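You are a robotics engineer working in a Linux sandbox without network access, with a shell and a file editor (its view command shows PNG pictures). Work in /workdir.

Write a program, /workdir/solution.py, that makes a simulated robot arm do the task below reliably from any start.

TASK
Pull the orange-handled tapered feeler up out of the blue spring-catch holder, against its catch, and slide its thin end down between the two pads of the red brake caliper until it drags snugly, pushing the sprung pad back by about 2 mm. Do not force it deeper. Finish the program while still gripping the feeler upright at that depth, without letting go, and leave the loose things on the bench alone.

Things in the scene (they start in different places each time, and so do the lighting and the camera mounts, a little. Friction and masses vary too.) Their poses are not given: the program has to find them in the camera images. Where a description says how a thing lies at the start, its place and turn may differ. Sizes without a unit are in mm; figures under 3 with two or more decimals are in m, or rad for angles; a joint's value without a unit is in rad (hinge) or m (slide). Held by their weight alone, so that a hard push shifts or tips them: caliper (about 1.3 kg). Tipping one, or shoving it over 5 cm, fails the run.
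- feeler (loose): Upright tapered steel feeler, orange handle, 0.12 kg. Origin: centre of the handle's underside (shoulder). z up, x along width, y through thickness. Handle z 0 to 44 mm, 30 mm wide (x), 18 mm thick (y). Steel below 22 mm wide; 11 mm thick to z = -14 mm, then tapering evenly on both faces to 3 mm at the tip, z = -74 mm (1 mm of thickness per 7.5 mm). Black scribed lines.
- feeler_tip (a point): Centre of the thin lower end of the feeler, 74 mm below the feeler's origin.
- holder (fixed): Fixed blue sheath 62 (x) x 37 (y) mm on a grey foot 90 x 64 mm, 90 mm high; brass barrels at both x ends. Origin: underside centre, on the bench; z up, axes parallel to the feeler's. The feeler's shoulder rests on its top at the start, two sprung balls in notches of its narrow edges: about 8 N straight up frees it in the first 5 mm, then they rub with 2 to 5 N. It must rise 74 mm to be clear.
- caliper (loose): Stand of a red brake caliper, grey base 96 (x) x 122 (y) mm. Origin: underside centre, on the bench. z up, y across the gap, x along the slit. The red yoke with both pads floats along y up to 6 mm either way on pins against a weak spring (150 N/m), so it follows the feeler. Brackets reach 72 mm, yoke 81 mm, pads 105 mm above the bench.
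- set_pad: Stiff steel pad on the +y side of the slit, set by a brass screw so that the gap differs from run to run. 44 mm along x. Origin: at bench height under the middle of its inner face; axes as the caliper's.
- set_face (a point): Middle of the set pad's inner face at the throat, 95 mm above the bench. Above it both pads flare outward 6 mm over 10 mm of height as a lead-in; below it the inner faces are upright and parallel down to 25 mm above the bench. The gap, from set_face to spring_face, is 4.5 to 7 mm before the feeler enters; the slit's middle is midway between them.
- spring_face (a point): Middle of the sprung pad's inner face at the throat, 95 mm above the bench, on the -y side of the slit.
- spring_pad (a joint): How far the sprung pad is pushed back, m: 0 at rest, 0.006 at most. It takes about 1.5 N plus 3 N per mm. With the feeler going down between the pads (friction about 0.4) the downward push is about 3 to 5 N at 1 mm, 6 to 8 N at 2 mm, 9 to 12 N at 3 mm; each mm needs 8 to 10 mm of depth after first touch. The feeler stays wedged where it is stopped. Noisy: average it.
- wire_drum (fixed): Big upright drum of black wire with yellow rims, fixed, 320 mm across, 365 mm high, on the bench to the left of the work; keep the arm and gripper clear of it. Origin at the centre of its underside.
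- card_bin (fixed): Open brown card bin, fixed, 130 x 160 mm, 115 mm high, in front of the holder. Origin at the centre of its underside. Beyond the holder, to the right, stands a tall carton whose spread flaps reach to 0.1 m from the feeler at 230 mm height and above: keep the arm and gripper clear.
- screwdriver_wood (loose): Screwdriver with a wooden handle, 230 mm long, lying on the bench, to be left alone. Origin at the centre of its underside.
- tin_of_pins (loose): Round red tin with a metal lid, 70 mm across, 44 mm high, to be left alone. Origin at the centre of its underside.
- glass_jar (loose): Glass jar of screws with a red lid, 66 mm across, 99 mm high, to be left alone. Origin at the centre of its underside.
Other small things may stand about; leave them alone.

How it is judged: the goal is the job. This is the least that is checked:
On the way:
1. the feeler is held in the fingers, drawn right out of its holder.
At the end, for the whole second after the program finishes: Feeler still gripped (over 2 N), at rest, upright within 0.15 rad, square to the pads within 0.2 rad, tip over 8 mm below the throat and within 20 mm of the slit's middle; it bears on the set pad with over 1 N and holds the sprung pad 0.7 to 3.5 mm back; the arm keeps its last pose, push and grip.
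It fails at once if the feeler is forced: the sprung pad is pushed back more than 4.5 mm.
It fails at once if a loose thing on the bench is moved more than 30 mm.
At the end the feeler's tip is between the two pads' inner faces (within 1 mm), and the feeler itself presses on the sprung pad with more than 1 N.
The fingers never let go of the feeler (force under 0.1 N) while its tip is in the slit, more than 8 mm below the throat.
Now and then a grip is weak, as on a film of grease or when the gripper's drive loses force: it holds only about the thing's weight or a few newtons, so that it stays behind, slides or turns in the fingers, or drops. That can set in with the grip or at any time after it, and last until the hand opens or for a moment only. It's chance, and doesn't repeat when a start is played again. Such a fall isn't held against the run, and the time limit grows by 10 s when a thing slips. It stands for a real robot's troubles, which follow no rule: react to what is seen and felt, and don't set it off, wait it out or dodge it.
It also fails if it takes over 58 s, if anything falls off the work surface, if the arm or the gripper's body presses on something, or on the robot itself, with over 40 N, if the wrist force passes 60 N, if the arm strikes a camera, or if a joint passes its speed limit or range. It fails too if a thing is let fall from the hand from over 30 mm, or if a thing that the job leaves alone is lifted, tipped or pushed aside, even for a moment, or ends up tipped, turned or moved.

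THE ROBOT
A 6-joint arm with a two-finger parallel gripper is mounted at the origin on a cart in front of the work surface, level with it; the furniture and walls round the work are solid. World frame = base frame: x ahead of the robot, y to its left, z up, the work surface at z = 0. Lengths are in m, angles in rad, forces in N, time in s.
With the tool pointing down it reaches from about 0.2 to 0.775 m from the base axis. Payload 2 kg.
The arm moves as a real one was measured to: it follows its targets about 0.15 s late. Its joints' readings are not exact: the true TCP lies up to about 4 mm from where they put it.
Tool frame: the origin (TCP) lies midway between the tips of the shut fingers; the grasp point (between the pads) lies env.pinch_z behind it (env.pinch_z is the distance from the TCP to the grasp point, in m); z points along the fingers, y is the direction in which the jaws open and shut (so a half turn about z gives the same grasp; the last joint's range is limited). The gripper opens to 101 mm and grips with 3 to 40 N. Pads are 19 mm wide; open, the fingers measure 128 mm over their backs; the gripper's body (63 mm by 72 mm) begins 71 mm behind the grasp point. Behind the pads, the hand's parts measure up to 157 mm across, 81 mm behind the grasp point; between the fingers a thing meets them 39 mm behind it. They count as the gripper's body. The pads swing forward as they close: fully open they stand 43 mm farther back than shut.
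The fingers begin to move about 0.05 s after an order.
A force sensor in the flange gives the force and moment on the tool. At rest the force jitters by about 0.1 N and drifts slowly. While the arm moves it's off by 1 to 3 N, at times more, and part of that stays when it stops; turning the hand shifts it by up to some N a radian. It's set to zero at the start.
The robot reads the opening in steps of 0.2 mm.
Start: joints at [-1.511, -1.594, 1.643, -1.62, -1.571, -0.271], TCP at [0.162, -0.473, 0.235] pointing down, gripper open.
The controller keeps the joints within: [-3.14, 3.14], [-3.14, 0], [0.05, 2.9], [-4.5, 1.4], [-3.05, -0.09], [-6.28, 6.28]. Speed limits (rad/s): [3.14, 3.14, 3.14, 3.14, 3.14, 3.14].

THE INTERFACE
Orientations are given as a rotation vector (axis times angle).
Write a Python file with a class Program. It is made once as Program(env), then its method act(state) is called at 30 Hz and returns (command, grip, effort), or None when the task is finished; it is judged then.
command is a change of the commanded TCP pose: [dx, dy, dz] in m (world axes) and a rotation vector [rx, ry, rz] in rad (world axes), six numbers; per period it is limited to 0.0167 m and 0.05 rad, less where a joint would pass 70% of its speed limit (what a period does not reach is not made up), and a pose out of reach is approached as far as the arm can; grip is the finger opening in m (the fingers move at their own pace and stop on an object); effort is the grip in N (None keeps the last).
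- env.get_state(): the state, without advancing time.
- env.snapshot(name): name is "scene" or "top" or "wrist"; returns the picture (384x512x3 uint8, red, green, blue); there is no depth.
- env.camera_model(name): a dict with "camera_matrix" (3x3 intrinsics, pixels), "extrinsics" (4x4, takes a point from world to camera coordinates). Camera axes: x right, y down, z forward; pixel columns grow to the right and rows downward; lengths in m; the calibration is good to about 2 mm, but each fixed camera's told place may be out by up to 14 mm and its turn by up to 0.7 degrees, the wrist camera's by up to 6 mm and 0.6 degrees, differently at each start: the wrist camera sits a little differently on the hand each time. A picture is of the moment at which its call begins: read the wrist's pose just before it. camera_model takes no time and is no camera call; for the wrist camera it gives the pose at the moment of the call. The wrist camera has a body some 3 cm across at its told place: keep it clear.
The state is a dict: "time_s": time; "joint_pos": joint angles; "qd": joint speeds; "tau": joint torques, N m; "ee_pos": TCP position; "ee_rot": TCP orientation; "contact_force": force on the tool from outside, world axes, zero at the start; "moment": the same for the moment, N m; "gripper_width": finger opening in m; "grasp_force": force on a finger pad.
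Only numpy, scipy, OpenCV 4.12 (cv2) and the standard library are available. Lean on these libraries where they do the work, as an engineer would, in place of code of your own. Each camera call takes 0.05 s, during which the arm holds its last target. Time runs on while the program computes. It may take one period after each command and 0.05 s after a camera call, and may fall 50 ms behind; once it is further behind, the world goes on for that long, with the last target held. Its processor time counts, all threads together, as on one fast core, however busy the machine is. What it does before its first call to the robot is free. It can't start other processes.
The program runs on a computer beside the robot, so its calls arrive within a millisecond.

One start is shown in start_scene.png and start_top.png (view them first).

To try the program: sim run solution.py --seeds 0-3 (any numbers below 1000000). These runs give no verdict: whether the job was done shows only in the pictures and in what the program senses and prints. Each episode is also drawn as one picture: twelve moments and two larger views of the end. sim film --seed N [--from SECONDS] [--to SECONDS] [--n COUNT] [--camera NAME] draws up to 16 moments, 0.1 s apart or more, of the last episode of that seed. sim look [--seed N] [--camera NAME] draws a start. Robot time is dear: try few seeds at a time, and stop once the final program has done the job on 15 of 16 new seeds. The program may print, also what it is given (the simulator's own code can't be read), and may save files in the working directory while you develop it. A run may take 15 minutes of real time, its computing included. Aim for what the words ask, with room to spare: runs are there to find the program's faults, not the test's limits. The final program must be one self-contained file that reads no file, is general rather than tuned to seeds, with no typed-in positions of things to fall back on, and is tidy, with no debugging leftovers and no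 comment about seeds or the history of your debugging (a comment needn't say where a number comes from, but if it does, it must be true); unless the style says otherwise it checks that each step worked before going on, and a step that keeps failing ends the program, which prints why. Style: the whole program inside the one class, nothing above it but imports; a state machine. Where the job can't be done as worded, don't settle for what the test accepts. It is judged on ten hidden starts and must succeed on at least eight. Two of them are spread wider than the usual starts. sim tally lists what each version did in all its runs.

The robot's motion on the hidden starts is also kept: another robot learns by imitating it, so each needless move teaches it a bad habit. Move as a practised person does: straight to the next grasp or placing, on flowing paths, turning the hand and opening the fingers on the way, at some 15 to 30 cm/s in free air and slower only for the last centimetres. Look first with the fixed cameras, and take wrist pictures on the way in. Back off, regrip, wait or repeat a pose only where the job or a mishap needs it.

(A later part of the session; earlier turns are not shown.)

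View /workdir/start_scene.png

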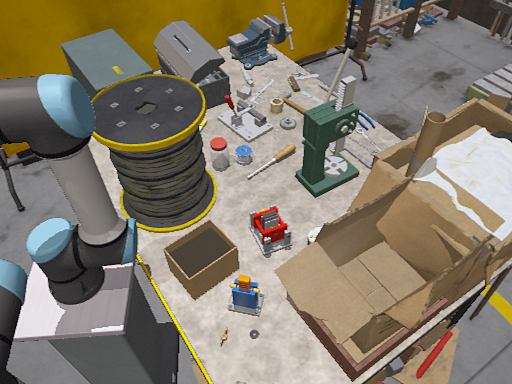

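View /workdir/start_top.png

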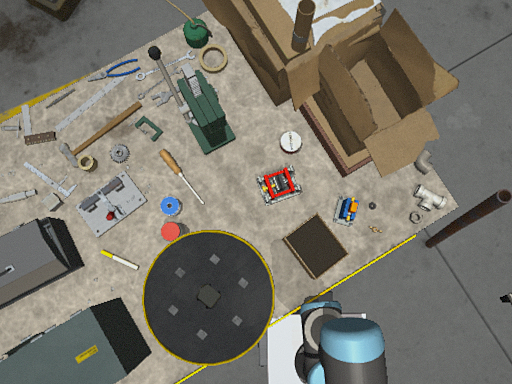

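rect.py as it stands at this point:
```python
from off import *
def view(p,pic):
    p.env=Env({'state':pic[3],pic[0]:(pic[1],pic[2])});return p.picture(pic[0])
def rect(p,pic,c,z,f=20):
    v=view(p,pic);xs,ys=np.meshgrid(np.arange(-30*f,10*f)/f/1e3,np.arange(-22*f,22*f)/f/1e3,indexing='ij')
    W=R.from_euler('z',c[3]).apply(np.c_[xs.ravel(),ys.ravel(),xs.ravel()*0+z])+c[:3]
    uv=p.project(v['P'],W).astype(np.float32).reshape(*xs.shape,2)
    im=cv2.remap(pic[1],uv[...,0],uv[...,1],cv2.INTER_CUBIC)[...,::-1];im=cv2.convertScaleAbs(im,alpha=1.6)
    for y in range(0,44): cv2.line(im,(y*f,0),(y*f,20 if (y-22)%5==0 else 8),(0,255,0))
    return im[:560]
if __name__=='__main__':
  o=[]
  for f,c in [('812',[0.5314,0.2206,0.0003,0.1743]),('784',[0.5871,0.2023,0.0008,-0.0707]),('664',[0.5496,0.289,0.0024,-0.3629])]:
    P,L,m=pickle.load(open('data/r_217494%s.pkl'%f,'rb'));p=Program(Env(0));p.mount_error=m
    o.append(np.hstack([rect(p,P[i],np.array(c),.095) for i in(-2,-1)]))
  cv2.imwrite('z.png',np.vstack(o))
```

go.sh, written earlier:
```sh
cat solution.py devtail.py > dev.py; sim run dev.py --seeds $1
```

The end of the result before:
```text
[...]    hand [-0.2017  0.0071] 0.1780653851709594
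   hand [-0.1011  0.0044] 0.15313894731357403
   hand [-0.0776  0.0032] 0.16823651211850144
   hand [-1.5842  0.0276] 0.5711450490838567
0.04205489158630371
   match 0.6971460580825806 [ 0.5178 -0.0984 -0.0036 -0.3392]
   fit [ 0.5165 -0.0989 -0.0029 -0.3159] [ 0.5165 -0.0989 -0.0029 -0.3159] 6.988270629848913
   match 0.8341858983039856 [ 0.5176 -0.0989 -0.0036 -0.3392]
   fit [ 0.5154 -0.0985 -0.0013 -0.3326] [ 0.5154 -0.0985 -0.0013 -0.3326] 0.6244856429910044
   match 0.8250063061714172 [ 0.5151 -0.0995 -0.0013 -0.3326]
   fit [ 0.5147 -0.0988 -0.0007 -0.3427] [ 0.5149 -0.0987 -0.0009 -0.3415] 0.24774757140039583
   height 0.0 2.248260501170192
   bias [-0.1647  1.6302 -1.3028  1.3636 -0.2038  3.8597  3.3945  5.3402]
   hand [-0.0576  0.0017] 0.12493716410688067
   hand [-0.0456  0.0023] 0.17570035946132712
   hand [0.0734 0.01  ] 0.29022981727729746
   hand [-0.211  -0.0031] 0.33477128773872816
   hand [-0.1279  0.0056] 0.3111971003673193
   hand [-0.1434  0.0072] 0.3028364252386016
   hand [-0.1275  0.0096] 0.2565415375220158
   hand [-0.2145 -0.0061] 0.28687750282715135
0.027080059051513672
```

```bash
cd /workdir; sh go.sh 3-12 > o1.txt; grep -v -e match -e bias o1.txt | cut -c1-150
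```

```text
seed 3: ran (10.87 s, 0.07 s of it while the program computed)
  peaks (forces smoothed over 0.04 s; joint_speed as a share of its limit): {'wrist_N': 5.14, 'joint_speed': 0.57}
  printed:
    data/r_217879397.pkl
    0.0 reach [ 0.1624 -0.4729  0.235 ] [0. 0. 0.] 0.0 0.100868
      1.87 fit [ 0.5027 -0.1279 -0.001  -3.0921] [ 0.5027 -0.1279 -0.001  -3.0921] 0.9645265313413489
      2.08 fit [ 0.5011 -0.1278  0.0018 -3.0749] [ 0.5016 -0.1278  0.001  -3.0737] 0.2719390007702174
      2.3 fit [ 0.5011 -0.1274  0.0001 -3.083 ] [ 0.5013 -0.1277  0.0008 -3.0808] 0.49678820740486707
    3.12 grasp [ 0.5012 -0.1276  0.1035] [-0.2552 -1.6243 -0.5596] 0.0 0.044923
    3.55 pull [ 0.5014 -0.1276  0.0981] [-1.1501 -1.0086  3.8617] 35.1 0.017201
      3.97 hand [-0.0417  0.002 ] 0.10878679611557784
      4.32 hand [-0.0803  0.0034] 0.16787117767550522
    4.67 carry [ 0.5012 -0.1278  0.165 ] [-0.3356 -3.2024 -1.6802] 36.2 0.017034
      4.8 hand [-0.158   0.0052] 0.1788555056078139
      5.58 hand [-0.0733  0.0139] 0.23169691569353743
      5.58 fit [ 0.6049  0.104   0.0018 -0.2764] [ 0.6049  0.104   0.0018 -0.2764] 0.3015320699159929
      5.83 hand [0.0224 0.012 ] 0.20166367082155326
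      5.83 fit [ 0.6042  0.1041  0.0019 -0.2848] [ 0.6045  0.104   0.0021 -0.281 ] 0.4587841253075524
      6.12 hand [-0.1197  0.0097] 0.18495812792967833
      6.12 fit [ 0.6037  0.1043  0.0024 -0.2817] [ 0.6042  0.1041  0.0022 -0.281 ] 0.4967272253317514
    6.3 insert [0.603  0.1036 0.1997] [-0.4055 -2.0846 -1.0499] 36.0 0.017034
      6.67 hand [-0.3128  0.0106] 0.1800422969216502
      7.12 hand [-0.3326  0.0074] 0.18626152800398596
      7.57 hand [-0.282   0.0036] 0.24136295229591656
      8.02 hand [-0.3265  0.0054] 0.22647572714064293
      8.47 hand [-0.3295  0.0068] 0.19575752056291418
      8.92 hand [-0.2542  0.003 ] 0.2527733160697181
      9.07 hand [-0.2535  0.003 ] 0.25276607156156317
      9.52 hand [-0.26    0.0029] 0.25280841805055604
      9.52 end 0.021500000000000012 0.03785245152256947 5.480571144769424
    9.52 None [0.6036 0.1043 0.1406] [-1.0257 -1.5408  4.1466] 36.7 0.017034
seed 4: ran (10.83 s, 0.1 s of it while the program computed)
  peaks (forces smoothed over 0.04 s; joint_speed as a share of its limit): {'wrist_N': 5.47, 'joint_speed': 0.57}
  printed:
    data/r_217879359.pkl
    0.0 reach [ 0.1624 -0.4729  0.235 ] [0. 0. 0.] 0.0 0.100868
      2.37 fit [ 0.5746 -0.0117 -0.0003 -0.3238] [ 0.5746 -0.0117 -0.0003 -0.3238] 0.9617068126891866
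      2.62 fit [ 0.575  -0.0124 -0.0012 -0.3404] [ 0.5747 -0.0121 -0.0006 -0.3372] 0.8287624811834888
      2.8 fit [ 0.5744 -0.0124 -0.0003 -0.334 ] [ 0.5745 -0.0123 -0.0003 -0.338 ] 0.282442435993957
    3.62 grasp [ 0.5744 -0.0122  0.1025] [ 2.8395  4.4289 -0.1527] 0.0 0.044923
    4.05 pull [ 0.5746 -0.0123  0.097 ] [2.2727 4.0561 3.067 ] 35.5 0.017201
      4.47 hand [0.0245 0.0083] 0.10309519734922923
      4.82 hand [0.1434 0.0056] 0.17883199615540146
    5.17 carry [ 0.5743 -0.0123  0.1638] [ 2.2517  3.1598 -2.001 ] 36.0 0.017034
      5.3 hand [-0.0055  0.0079] 0.12485295387615014
      5.85 hand [0.2849 0.0031] 0.20530998934268294
      5.85 fit [ 0.657   0.1347  0.0036 -0.2636] [ 0.6569  0.1346  0.0039 -0.2632] 1.509835653531617
      6.07 hand [0.1212 0.007 ] 0.16950053230350112
      6.07 fit [ 0.6578  0.1355  0.0009 -0.2536] [ 0.6578  0.1355  0.0009 -0.2536] 0.7573468338130809
      6.35 hand [-0.0494  0.0085] 0.1365641063172498
      6.35 fit [ 0.6569  0.135   0.0043 -0.2686] [ 0.6572  0.1352  0.0028 -0.2605] 1.5831576624603585
    6.53 insert [0.6547 0.1356 0.1987] [ 2.5653  3.9955 -1.2119] 35.9 0.017034
      6.9 hand [-0.2172 -0.0059] 0.16471347012011606
      7.35 hand [-0.1643 -0.0002] 0.13177561494077636
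      7.8 hand [-0.3389 -0.0065] 0.21695388520592018
      8.25 hand [-0.3535 -0.0071] 0.23809469008502346
      8.7 hand [-0.283  -0.0097] 0.20822452706358438
      9.15 hand [-0.2695 -0.0103] 0.20399206321008775
      9.23 hand [-0.2716 -0.0108] 0.22469147286376642
      9.48 hand [-0.2635 -0.0102] 0.2009014430492805
      9.48 end 0.01975000000000001 0.03622066006712435 5.605670916445369
    9.48 None [0.6568 0.1358 0.1409] [2.0719 3.6452 4.5382] 36.6 0.017034
seed 5: ran (11.12 s, 0.05 s of it while the program computed)
  peaks (forces smoothed over 0.04 s; joint_speed as a share of its limit): {'wrist_N': 5.54, 'joint_speed': 0.53}
  printed:
    data/r_217880020.pkl
    0.0 reach [ 0.1624 -0.4729  0.235 ] [0. 0. 0.] 0.0 0.100868
      2.48 fit [ 0.565   0.0527  0.0012 -0.1784] [ 0.565   0.0527  0.0012 -0.1784] 0.9307043246813436
      2.7 fit [ 0.5653  0.0534  0.0004 -0.1909] [ 0.5654  0.0532  0.0002 -0.1859] 0.9389197395052733
      2.92 fit [ 0.5657  0.0539 -0.     -0.1923] [ 0.5658  0.0535 -0.0004 -0.188 ] 0.5079437619147402
    3.7 grasp [0.5657 0.0535 0.1044] [ 3.0044 -2.0641  0.0216] 0.0 0.044923
    4.17 pull [0.5659 0.0535 0.0969] [ 2.059  -2.77    3.2595] 35.4 0.017201
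      4.58 hand [-0.0341 -0.0036] 0.06407197103296665
      4.93 hand [-0.1597 -0.0083] 0.14392846924969452
    5.28 carry [0.5656 0.0536 0.1637] [ 2.929  -1.9395 -1.5834] 36.0 0.017034
      5.42 hand [0.0299 0.0018] 0.04659000148553435
      5.93 hand [0.0108 0.0002] 0.04454589644063874
      5.93 fit [ 0.5392  0.2176  0.0032 -0.3692] [ 0.5392  0.2176  0.0032 -0.3692] 0.34125871367746363
      6.18 hand [-0.0057  0.0003] 0.045613386214428786
      6.18 fit [ 0.5386  0.2179  0.001  -0.3802] [ 0.5389  0.2176  0.0029 -0.3723] 0.815949434512774
      6.47 hand [-0.0587  0.004 ] 0.11467844005000176
      6.47 fit [ 0.5378  0.2171  0.0027 -0.376 ] [ 0.5384  0.2174  0.0031 -0.3723] 0.7556739556361922
    6.65 insert [0.5387 0.2171 0.201 ] [ 3.5012 -2.8694 -1.1128] 35.9 0.017034
      7.02 hand [-0.1485 -0.0108] 0.1336184125312053
      7.47 hand [ 0.0433 -0.0158] 0.25516976978401823
      7.92 hand [ 0.0693 -0.0147] 0.28535429037562504
      8.37 hand [ 0.0034 -0.0203] 0.27944527328465774
      8.82 hand [ 0.0319 -0.02  ] 0.2920976125107491
      9.27 hand [-0.0043 -0.0218] 0.2908806260277785
      9.52 hand [ 0.0004 -0.0218] 0.2903687928318373
      9.77 hand [-0.001  -0.0218] 0.28922381932369184
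      9.77 end 0.023500000000000014 0.03990569122013707 6.119311837914433
    9.77 None [0.5385 0.2176 0.1392] [ 2.4397 -2.9895  4.8206] 36.7 0.017034
seed 6: ran (10.56 s, 0.07 s of it while the program computed)
  peaks (forces smoothed over 0.04 s; joint_speed as a share of its limit): {'wrist_N': 5.58, 'joint_speed': 0.54}
  printed:
    data/r_217878948.pkl
    0.0 reach [ 0.1624 -0.4729  0.235 ] [0. 0. 0.] 0.0 0.100868
      2.27 fit [ 0.5555 -0.0223 -0.0014 -0.0768] [ 0.5555 -0.0223 -0.0014 -0.0768] 1.442326529743731
      2.52 fit [ 0.5542 -0.0221  0.0014 -0.1011] [ 0.5546 -0.0222  0.0004 -0.0929] 0.41272448216577473
      2.74 fit [ 0.5548 -0.0222  0.0001 -0.1075] [ 0.5547 -0.0222  0.0003 -0.0992] 0.3214792549622345
    3.52 grasp [ 0.5547 -0.0222  0.1032] [ 1.0265 -5.1838 -0.7116] 0.0 0.044923
    3.96 pull [ 0.5549 -0.0222  0.0975] [ 0.4624 -4.438   2.9759] 35.3 0.017201
      4.38 hand [ 0.1264 -0.0021] 0.10821326874303126
      4.72 hand [0.2129 0.0066] 0.1733657304184819
    5.08 carry [ 0.5545 -0.0223  0.1643] [ 0.2556 -6.8409 -2.1257] 36.0 0.017034
      5.21 hand [0.2392 0.0047] 0.22747198513304512
      5.89 hand [0.097  0.0085] 0.1030549578153187
      5.89 fit [ 0.5817  0.1867  0.0021 -0.1379] [ 0.5817  0.1867  0.0021 -0.1379] 0.33533692416190775
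      6.14 hand [0.1246 0.008 ] 0.12706012750223722
      6.14 fit [ 0.5818  0.1873  0.0002 -0.1438] [ 0.5817  0.1869  0.0015 -0.1415] 0.7167956774903814
      6.39 hand [0.0862 0.0089] 0.08515718335647539
      6.39 fit [ 0.5811  0.1868  0.0027 -0.1452] [ 0.5814  0.1868  0.0021 -0.1434] 0.41654749055113527
    6.58 insert [0.5807 0.1863 0.1998] [ 0.6106 -4.554  -1.4573] 36.0 0.017034
      6.94 hand [0.0033 0.0012] 0.12823150281799858
      7.39 hand [-0.0538 -0.0061] 0.10272242818128081
      7.84 hand [ 0.0207 -0.0006] 0.08019707472290362
      8.29 hand [-0.06   -0.0055] 0.08647268610613294
      8.74 hand [-0.0533 -0.0064] 0.09063173741314773
      8.93 hand [-0.0647 -0.0077] 0.10636341754085143
      9.21 hand [-0.0651 -0.0077] 0.1055731939510119
      9.21 end 0.013750000000000007 0.030151547516078334 5.594404103328608
    9.21 None [0.5809 0.1869 0.148 ] [ 0.287  -4.805   4.5431] 36.6 0.017034
seed 7: ran (11.1 s)
  peaks (forces smoothed over 0.04 s; joint_speed as a share of its limit): {'wrist_N': 5.32, 'joint_speed': 0.26}
  printed:
    data/r_217971789.pkl
    0.0 reach [ 0.1624 -0.4729  0.235 ] [0. 0. 0.] 0.0 0.100868
      2.73 fit [ 0.5832  0.1359 -0.0001 -0.2172] [ 0.5832  0.1359 -0.0001 -0.2172] 0.37418213796403355
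      2.95 fit [ 0.5831  0.1362 -0.0023 -0.2191] [ 0.5833  0.136  -0.0009 -0.2186] 0.4699525724946483
      3.17 fit [ 0.5832  0.1355  0.0007 -0.2202] [ 0.5832  0.1357  0.0001 -0.2197] 0.3010589374655126
    3.95 grasp [0.5832 0.1357 0.1042] [-1.5666  0.5175  0.3216] 0.0 0.044923
    4.42 pull [0.5834 0.1357 0.0974] [-1.7528  0.436   2.4548] 35.8 0.017201
      4.83 hand [-0.1226 -0.0042] 0.10909430193427531
      5.18 hand [-0.2201  0.0022] 0.18521833890878245
    5.53 carry [0.5831 0.1358 0.1642] [-1.9068  1.5937 -0.1791] 36.0 0.017034
      5.67 hand [-0.2083  0.0046] 0.15527485973516983
      6.18 hand [-0.1513 -0.0047] 0.1737077952388869
      6.18 fit [0.518  0.2847 0.0036 0.2496] [0.518  0.2847 0.0036 0.2496] 0.36697678228438946
      6.43 hand [-0.2472 -0.0012] 0.20496178112467156
      6.43 fit [0.5181 0.2848 0.0034 0.2531] [0.5181 0.2847 0.0036 0.2519] 0.2185185780415857
      6.68 hand [-0.1484 -0.0046] 0.14198223381869812
      6.68 fit [0.5179 0.2849 0.0037 0.2564] [0.518  0.2848 0.0036 0.2537] 0.4348328848067702
    6.87 insert [0.5182 0.2841 0.2034] [-2.5622  1.0302 -0.5952] 35.8 0.017034
      7.23 hand [-0.2162 -0.0007] 0.17996514233959268
      7.68 hand [-0.276  -0.0068] 0.2519166265386045
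      8.13 hand [-0.2334 -0.0024] 0.20678268476673864
      8.58 hand [-0.2655 -0.0069] 0.25656821820075426
      9.03 hand [-0.1901 -0.0054] 0.19587078935573868
      9.48 hand [-0.0599 -0.0064] 0.21985317823889663
      9.57 hand [-0.0948 -0.0114] 0.27165633643522485
      9.75 hand [-0.2124 -0.0086] 0.22056161095580873
      9.75 end 0.01975000000000001 0.03629941320790857 5.099175273927089
    9.75 None [0.5179 0.2847 0.1435] [-2.5168  1.0507  4.3399] 36.5 0.017034
seed 8: ran (10.9 s, 0.05 s of it while the program computed)
  peaks (forces smoothed over 0.04 s; joint_speed as a share of its limit): {'wrist_N': 5.82, 'joint_speed': 0.48}
  printed:
    data/r_217977215.pkl
    0.0 reach [ 0.1624 -0.4729  0.235 ] [0. 0. 0.] 0.0 0.100868
      2.45 fit [ 0.5668  0.0509 -0.0012 -2.9236] [ 0.5668  0.0509 -0.0012 -2.9236] 0.7594214011111333
      2.7 fit [ 0.5668  0.0511 -0.0013 -2.9237] [ 0.567   0.0511 -0.0016 -2.924 ] 0.23402894067100988
      2.92 fit [ 0.5658  0.0508 -0.0006 -2.9279] [ 0.5663  0.0509 -0.0009 -2.9259] 0.5064309549503747
    3.7 grasp [0.5663 0.0509 0.1021] [-0.1326  5.6941  0.1911] 0.0 0.044923
    4.13 pull [0.5665 0.0507 0.0964] [-0.9264  5.0362  2.9306] 35.4 0.017201
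      4.55 hand [-0.1043  0.0038] 0.09605690534525142
      4.9 hand [-0.1826  0.0002] 0.20131520446335524
    5.25 carry [0.5661 0.0511 0.1631] [-1.0274  7.719  -1.9447] 36.2 0.017034
      5.38 hand [-0.0758  0.0117] 0.16115260196832568
      5.83 hand [-0.0532  0.0103] 0.15737710326182014
      5.83 fit [ 0.5601  0.2016  0.0029 -0.1121] [ 0.5601  0.2016  0.0029 -0.1121] 0.5659824903315815
      6.08 hand [-0.087   0.0111] 0.1644256813962287
      6.08 fit [ 0.5597  0.2016  0.0013 -0.1093] [ 0.5598  0.2016  0.0022 -0.1093] 0.6122302731338607
      6.37 hand [-0.0853  0.0114] 0.16490074919763337
      6.37 fit [ 0.5585  0.2003  0.0025 -0.1146] [ 0.5591  0.201   0.0034 -0.1098] 0.9003601553752638
    6.52 insert [0.5586 0.2008 0.2018] [ 0.822  6.342 -0.635] 36.2 0.017034
      6.88 hand [-0.1147  0.0086] 0.15713833598553584
      7.33 hand [-0.1778  0.0003] 0.23129318343949204
      7.78 hand [-0.197  -0.0016] 0.24965463789167944
      8.23 hand [-0.1867 -0.0014] 0.28990294870363803
      8.68 hand [-0.1672  0.0019] 0.2104302106728547
      9.1 hand [-0.1968 -0.0015] 0.25003532260129596
      9.55 hand [-0.1784 -0.0026] 0.24155053806413826
      9.55 end 0.01900000000000001 0.03550166505641457 5.611820122078673
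    9.55 None [0.5585 0.2012 0.144 ] [0.2792 6.571  4.8376] 36.9 0.017034
seed 9: ran (11.27 s, 0.08 s of it while the program computed)
  peaks (forces smoothed over 0.04 s; joint_speed as a share of its limit): {'wrist_N': 5.7, 'joint_speed': 0.44}
  printed:
    data/r_217978366.pkl
    0.0 reach [ 0.1624 -0.4729  0.235 ] [0. 0. 0.] 0.0 0.100868
      2.92 fit [ 0.6912  0.0693 -0.0049 -2.9532] [ 0.6912  0.0693 -0.005  -2.9533] 0.7866595636581515
      3.13 fit [ 0.6877  0.0678 -0.0009 -2.9297] [ 0.6885  0.0681 -0.0017 -2.9373] 1.0043291312259832
      3.35 fit [ 0.6873  0.0677 -0.0005 -2.9304] [ 0.6875  0.0677 -0.0005 -2.9323] 0.4968690995234155
    4.13 grasp [0.6875 0.0677 0.1033] [-2.5878 -1.654  -0.7401] 0.0 0.044923
    4.6 pull [0.6877 0.0677 0.0968] [-3.1907 -1.2227  1.8871] 36.1 0.017201
      5.02 hand [0.0004 0.    ] 0.008212054135562882
      5.37 hand [0.0322 0.0041] 0.08739197734601634
    5.72 carry [0.6873 0.0679 0.1634] [-2.8132 -0.4716 -2.5795] 36.0 0.017034
      5.85 hand [0.5167 0.0168] 0.2953501446677473
      6.4 hand [0.0213 0.0029] 0.07591080521273756
      6.4 fit [0.605  0.2206 0.0008 0.3372] [0.605  0.2206 0.0008 0.3372] 0.5836237724039961
      6.65 hand [0.0358 0.0045] 0.09573729010212069
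      6.65 fit [ 0.6043  0.22   -0.0005  0.3366] [0.6046 0.2201 0.0009 0.3385] 0.9447514943517703
      6.9 hand [-0.0062  0.0036] 0.08717238184144109
      6.9 fit [0.6044 0.2187 0.0018 0.331 ] [0.6044 0.2193 0.0021 0.3352] 0.6583552050914037
    7.08 insert [0.6048 0.2194 0.2   ] [-2.0251 -1.6926 -2.1154] 36.0 0.017034
      7.45 hand [-0.0008  0.0004] 0.04510676931415292
      7.9 hand [-0.0724 -0.0039] 0.08314501401908914
      8.35 hand [-0.0749 -0.0038] 0.08490253090649306
      8.8 hand [-0.086 -0.008] 0.1599251111884874
      9.25 hand [-0.0697 -0.007 ] 0.13492671279004462
      9.47 hand [-0.1294 -0.0139] 0.17920271490912312
      9.92 hand [-0.0395 -0.0082] 0.16679890813195472
      9.92 end 0.014500000000000008 0.030900855504266883 5.761375529827247
    9.92 None [0.6044 0.2193 0.1472] [-2.7309 -2.3136  4.2312] 36.7 0.017034
seed 10: ran (10.78 s, 0.08 s of it while the program computed)
  peaks (forces smoothed over 0.04 s; joint_speed as a share of its limit): {'wrist_N': 5.66, 'joint_speed': 0.61}
  printed:
    data/r_217980206.pkl
    0.0 reach [ 0.1624 -0.4729  0.235 ] [0. 0. 0.] 0.0 0.100868
      2.02 fit [ 0.4912 -0.0926 -0.0004 -0.2817] [ 0.4912 -0.0926 -0.0004 -0.2817] 0.7869045983769354
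      2.23 fit [ 0.4909 -0.0923 -0.0004 -0.2795] [ 0.4912 -0.0925 -0.0006 -0.2809] 0.5544390307172087
      2.45 fit [ 0.4911 -0.0921  0.0003 -0.2834] [ 0.4913 -0.0923 -0.0005 -0.2811] 0.3027305870935493
    3.23 grasp [ 0.4912 -0.0923  0.1041] [2.4493 0.2661 0.0206] 0.0 0.044923
    3.7 pull [ 0.4914 -0.0923  0.0968] [1.917  1.9836 4.3175] 35.1 0.017201
      4.12 hand [0.1117 0.0005] 0.14873189963033065
      4.47 hand [ 0.105  -0.0081] 0.21651754252056368
    4.82 carry [ 0.4911 -0.0925  0.1636] [ 1.7266 -1.0206 -1.2949] 36.1 0.017034
      4.95 hand [ 0.1345 -0.0062] 0.256305072821999
      5.63 hand [-0.0236 -0.0039] 0.1039168054182062
      5.63 fit [0.562  0.0997 0.0016 0.27  ] [0.562  0.0997 0.0016 0.27  ] 0.27092883858193595
      5.88 hand [-0.0174 -0.0041] 0.10466368734231461
      5.88 fit [0.5622 0.1004 0.001  0.2676] [0.5622 0.1001 0.0013 0.2677] 1.0988573170672353
      6.13 hand [-0.0194 -0.0041] 0.10662558429743407
      6.13 fit [0.5615 0.1001 0.0032 0.2626] [0.5619 0.1    0.002  0.2654] 0.5318022787837648
    6.32 insert [0.5621 0.0995 0.2009] [ 2.189   0.7085 -1.7492] 36.0 0.017034
      6.68 hand [-0.0182 -0.004 ] 0.11241968257581314
      7.13 hand [-0.1044 -0.0114] 0.17245177824720567
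      7.58 hand [-0.1388 -0.013 ] 0.21083510460000085
      8.03 hand [-0.1411 -0.013 ] 0.21058876319425068
      8.48 hand [-0.0986 -0.0162] 0.22751268655447413
      8.93 hand [-0.087  -0.0145] 0.20000785384487538
      9.22 hand [-0.1367 -0.0162] 0.19672398011033784
      9.43 hand [-0.1244 -0.0162] 0.1952393082882277
      9.43 end 0.024000000000000014 0.040550068811043435 4.57625910692504
    9.43 None [0.5626 0.1001 0.1376] [1.4247 0.8293 3.4804] 36.7 0.017034
seed 11: ran (11.55 s, 0.07 s of it while the program computed)
  peaks (forces smoothed over 0.04 s; joint_speed as a share of its limit): {'wrist_N': 5.01, 'joint_speed': 0.26}
  printed:
    data/r_218038364.pkl
    0.0 reach [ 0.1624 -0.4729  0.235 ] [0. 0. 0.] 0.0 0.100868
      2.57 fit [ 0.5432  0.1078 -0.0033 -0.3623] [ 0.5432  0.1078 -0.0033 -0.3623] 0.7093329685993766
      2.82 fit [ 0.5429  0.1075 -0.0059 -0.3774] [ 0.5432  0.1072 -0.0035 -0.3781] 0.6868939699103027
      3.0 fit [ 0.542   0.106  -0.004  -0.3774] [ 0.543   0.1061 -0.0014 -0.376 ] 0.8772144788831184
    3.82 grasp [0.543  0.1061 0.1015] [ 1.4596  0.3508 -0.2923] 0.0 0.044923
    4.25 pull [0.5432 0.1061 0.0959] [0.4561 0.2184 3.8659] 35.5 0.017201
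      4.67 hand [-0.0597  0.0017] 0.05295441901621828
      5.02 hand [-0.0537  0.0017] 0.04254751108204887
    5.37 carry [0.543  0.1063 0.1628] [ 1.4672  2.0181 -0.4925] 36.0 0.017034
      5.5 hand [-0.014  -0.0014] 0.04706304783058326
      6.18 hand [-0.019  -0.0088] 0.171852750504649
      6.18 fit [ 0.493   0.3066 -0.0017 -0.2849] [ 0.493   0.3066 -0.0017 -0.2849] 0.6178201339123301
      6.43 hand [ 0.1008 -0.009 ] 0.25462837672899097
      6.43 fit [ 0.4941  0.3043  0.0005 -0.3024] [ 0.494   0.3048  0.0005 -0.2952] 0.5376364779603495
      6.68 hand [-0.1207 -0.0067] 0.14837404899233625
      6.68 fit [ 0.4944  0.3025  0.0024 -0.3097] [ 0.4945  0.3034  0.0025 -0.3031] 0.8807844501644726
    6.9 insert [0.4931 0.3043 0.1974] [ 1.5257 -0.0347 -0.6648] 35.9 0.017034
      7.27 hand [-0.0735 -0.0035] 0.18441142903188504
      7.72 hand [-0.0411 -0.0082] 0.1408346355651582
      8.17 hand [-0.0554 -0.0097] 0.14811332721804274
      8.62 hand [-0.0297 -0.006 ] 0.11401072988462656
      9.07 hand [-0.1115 -0.0078] 0.16797921851452738
      9.52 hand [-0.0374 -0.0112] 0.20755926549944184
      9.97 hand [-0.0194 -0.0125] 0.2740392284236897
      10.05 hand [-0.0458 -0.016 ] 0.29550438239211063
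      10.2 hand [ 0.0453 -0.0141] 0.2537953217702232
      10.2 end 0.027750000000000018 0.04414490839583887 5.087700386239591
    10.2 None [0.4939 0.3039 0.1343] [0.6944 0.255  4.4986] 36.5 0.017034
seed 12: ran (11.19 s, 0.11 s of it while the program computed)
  peaks (forces smoothed over 0.04 s; joint_speed as a share of its limit): {'wrist_N': 5.13, 'joint_speed': 0.53}
  printed:
    data/r_218045742.pkl
    0.0 reach [ 0.1624 -0.4729  0.235 ] [0. 0. 0.] 0.0 0.100868
      2.81 fit [ 0.5818  0.1268 -0.     -0.2598] [ 0.5818  0.1268 -0.     -0.2598] 0.7116594880767337
      3.06 fit [ 0.5814  0.1268 -0.0015 -0.2691] [ 0.5815  0.1268 -0.0009 -0.2655] 0.6279340488938203
      3.27 fit [ 0.5813  0.1269 -0.0005 -0.2688] [ 0.5815  0.1268 -0.0009 -0.2673] 0.2717851944300662
    4.06 grasp [0.5814 0.1268 0.1022] [0.7905 1.8136 0.1623] 0.0 0.044923
    4.49 pull [0.5816 0.1269 0.0964] [0.7272 1.5153 2.9213] 35.7 0.017201
      4.91 hand [-0.  0.] 0.007095060116456664
      5.26 hand [-0.0268  0.0006] 0.022775219052851476
    5.61 carry [0.5813 0.1267 0.1631] [ 0.2696 -0.7237 -2.1525] 35.9 0.017034
      5.74 hand [0.1152 0.0111] 0.12725641416469932
      6.19 hand [0.0458 0.0082] 0.1272068628208383
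      6.19 fit [ 0.5872  0.2536  0.0021 -0.3156] [ 0.5872  0.2536  0.0021 -0.3156] 0.3293333192758716
      6.44 hand [0.0425 0.008 ] 0.12276081261270887
      6.44 fit [ 0.5867  0.2537  0.0016 -0.3201] [ 0.5869  0.2536  0.0021 -0.3176] 0.46249073192383194
      6.69 hand [0.2361 0.0018] 0.26545878251530614
      6.69 fit [ 0.5864  0.2536  0.003  -0.3221] [ 0.5867  0.2536  0.0025 -0.3188] 0.3856996444344247
    6.88 insert [0.5862 0.2535 0.2009] [ 1.084   1.6443 -0.8097] 35.8 0.017034
      7.24 hand [-0.0259  0.0007] 0.04292518218656344
      7.69 hand [-0.0946 -0.0052] 0.17969120176954936
      8.14 hand [-0.0703 -0.0028] 0.15244747963613467
      8.59 hand [-0.0801 -0.0053] 0.1527323997766016
      9.04 hand [-0.0832 -0.0087] 0.1232727004541614
      9.39 hand [-0.1045 -0.011 ] 0.12092203890751356
      9.84 hand [-0.0882 -0.0098] 0.13263920537936727
      9.84 end 0.01725000000000001 0.033710570291377195 5.334413365928214
    9.84 None [0.5867 0.2538 0.1449] [0.7026 0.7206 4.7787] 36.5 0.017034
seed 3 drawn, picture: /workdir/pics/film_27_3.png
seed 4 drawn, picture: /workdir/pics/film_27_4.png
seed 5 drawn, picture: /workdir/pics/film_27_5.png
seed 6 drawn, picture: /workdir/pics/film_27_6.png
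seed 7 drawn, picture: /workdir/pics/film_27_7.png
seed 8 drawn, picture: /workdir/pics/film_27_8.png
seed 9 drawn, picture: /workdir/pics/film_27_9.png
seed 10 drawn, picture: /workdir/pics/film_27_10.png
seed 11 drawn, picture: /workdir/pics/film_27_11.png
seed 12 drawn, picture: /workdir/pics/film_27_12.png
10 run
```

View /workdir/pics/film_27_11.png

```bash
cd /workdir; sim film --seed 3 --from 2.2 --to 5.4 --n 9 --camera top; sim tally
```

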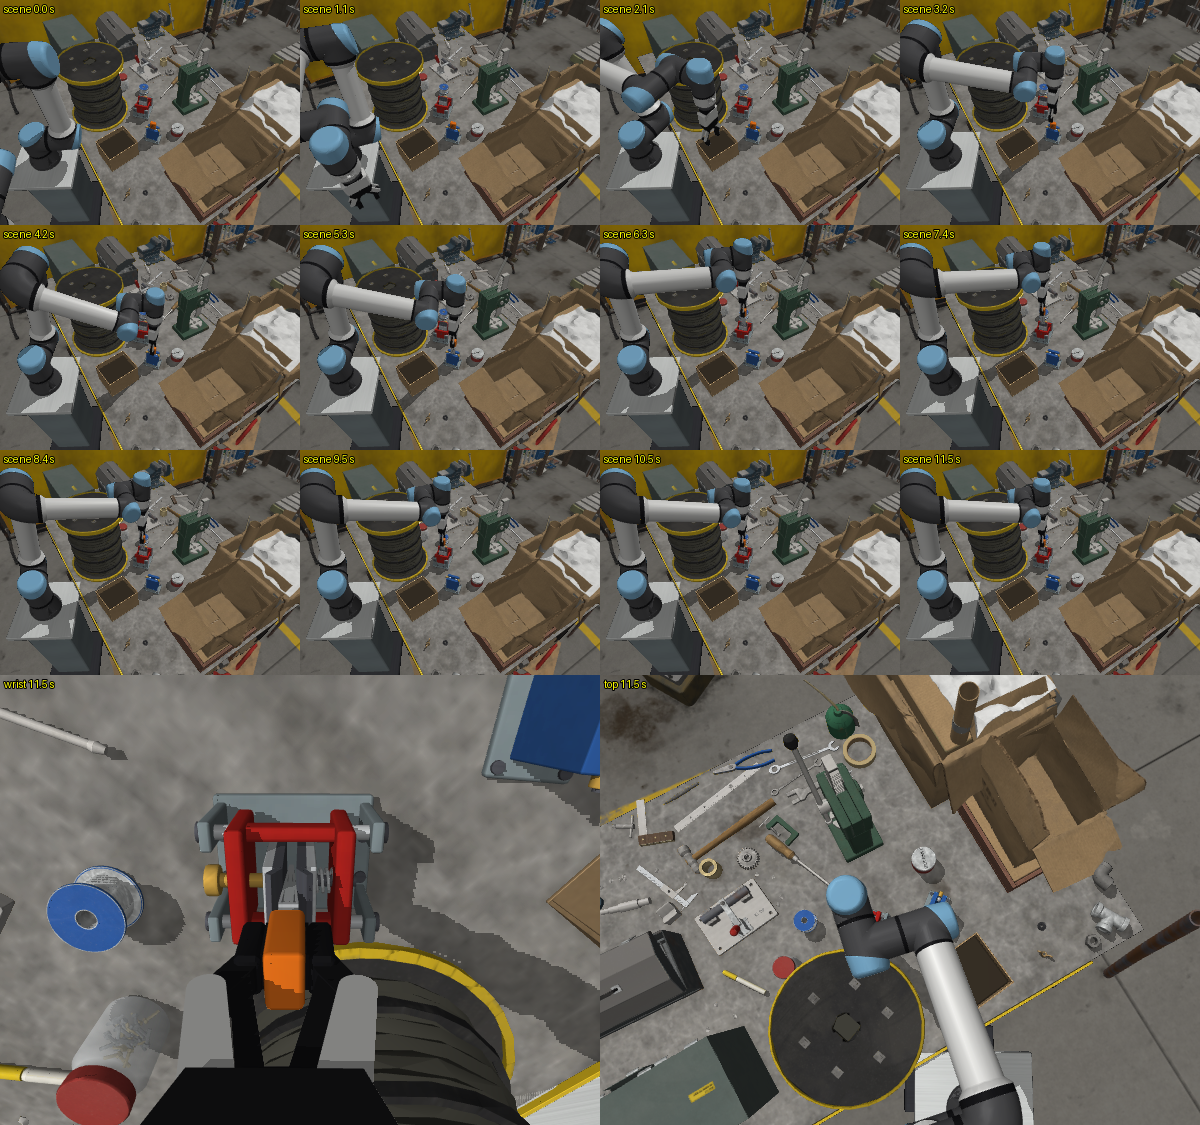

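```text
picture: /workdir/pics/part_0_3.png
version 1, probe.py: 1 runs, on seeds 0; peak wrist force 0 N, highest fall 0 mm, largest shift of a thing to be left alone 0 mm
version 2, probe.py: 12 runs, on seeds 0-11; peak wrist force 0 N, highest fall 0 mm, largest shift of a thing to be left alone 0 mm
version 3, probe2.py: 1 runs, on seeds 7; peak wrist force 1 N, highest fall 0 mm, largest shift of a thing to be left alone 0 mm
version 4, dev.py: 3 runs, on seeds 0-2; peak wrist force 8 N, highest fall 0 mm, largest shift of a thing to be left alone 0 mm
version 5, dev.py: 10 runs, on seeds 3-12; peak wrist force 6 N, highest fall 0 mm, largest shift of a thing to be left alone 0 mm
The program as it stands hasn't run.
```

View /workdir/pics/part_0_3.png

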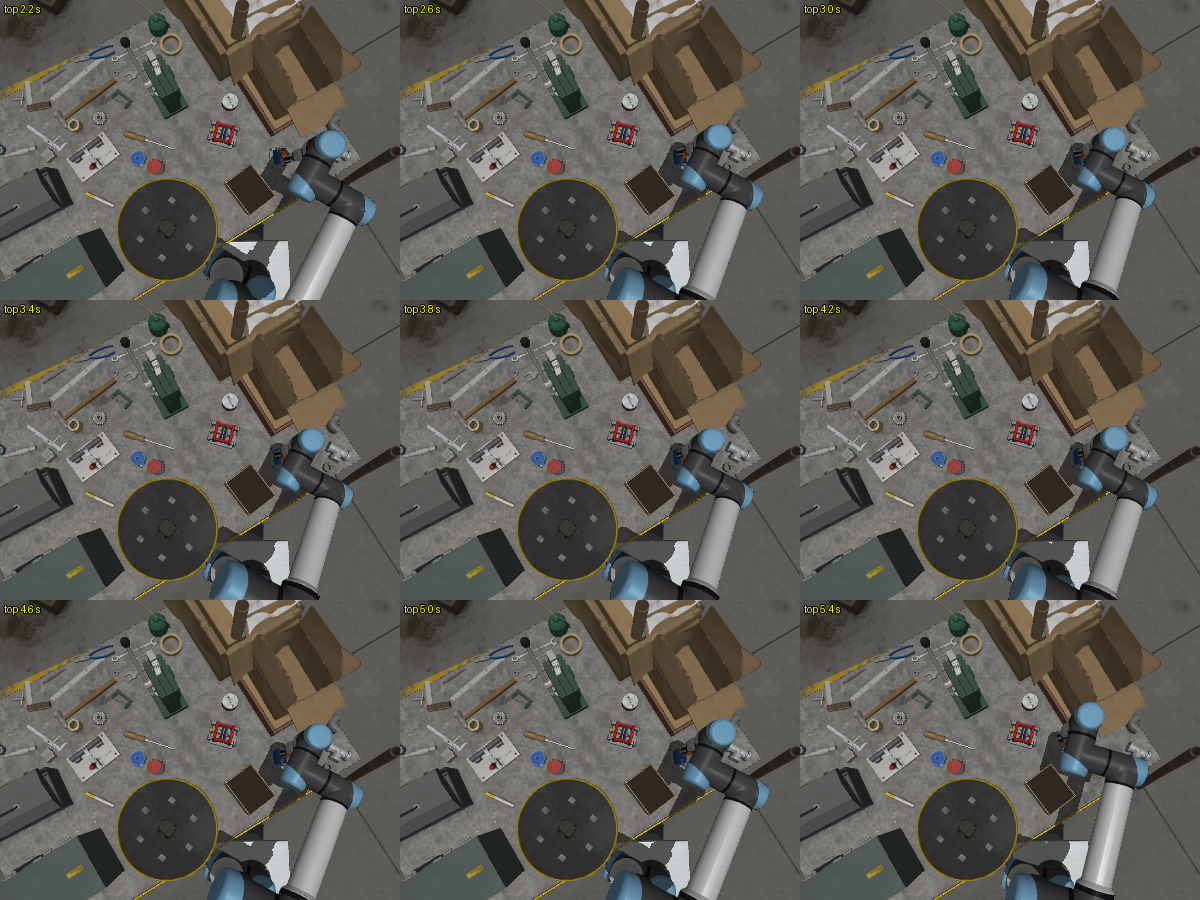

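```bash
cd /workdir; python3 -c "
from rect import *
P,L,m=pickle.load(open('data/r_217879359.pkl','rb'));p=Program(Env(0));p.mount_error=m
o=[]
for pic in P[9:12]:
    v=view(p,pic);im=pic[1][...,::-1].copy();im2=im.copy();im2[p.mask(v['hsv'],'red')>0]=(0,255,0);o.append(np.vstack([im,im2]))
cv2.imwrite('z.png',np.hstack(o))
"; time sim look --seed 100 --camera top; ls pics | grep -v film
```

View /workdir/z.png

```text
picture: /workdir/pics/look_1.png
look_1.png
part_0_3.png

real	0m15.909s
user	0m0.092s
sys	0m0.025s
```

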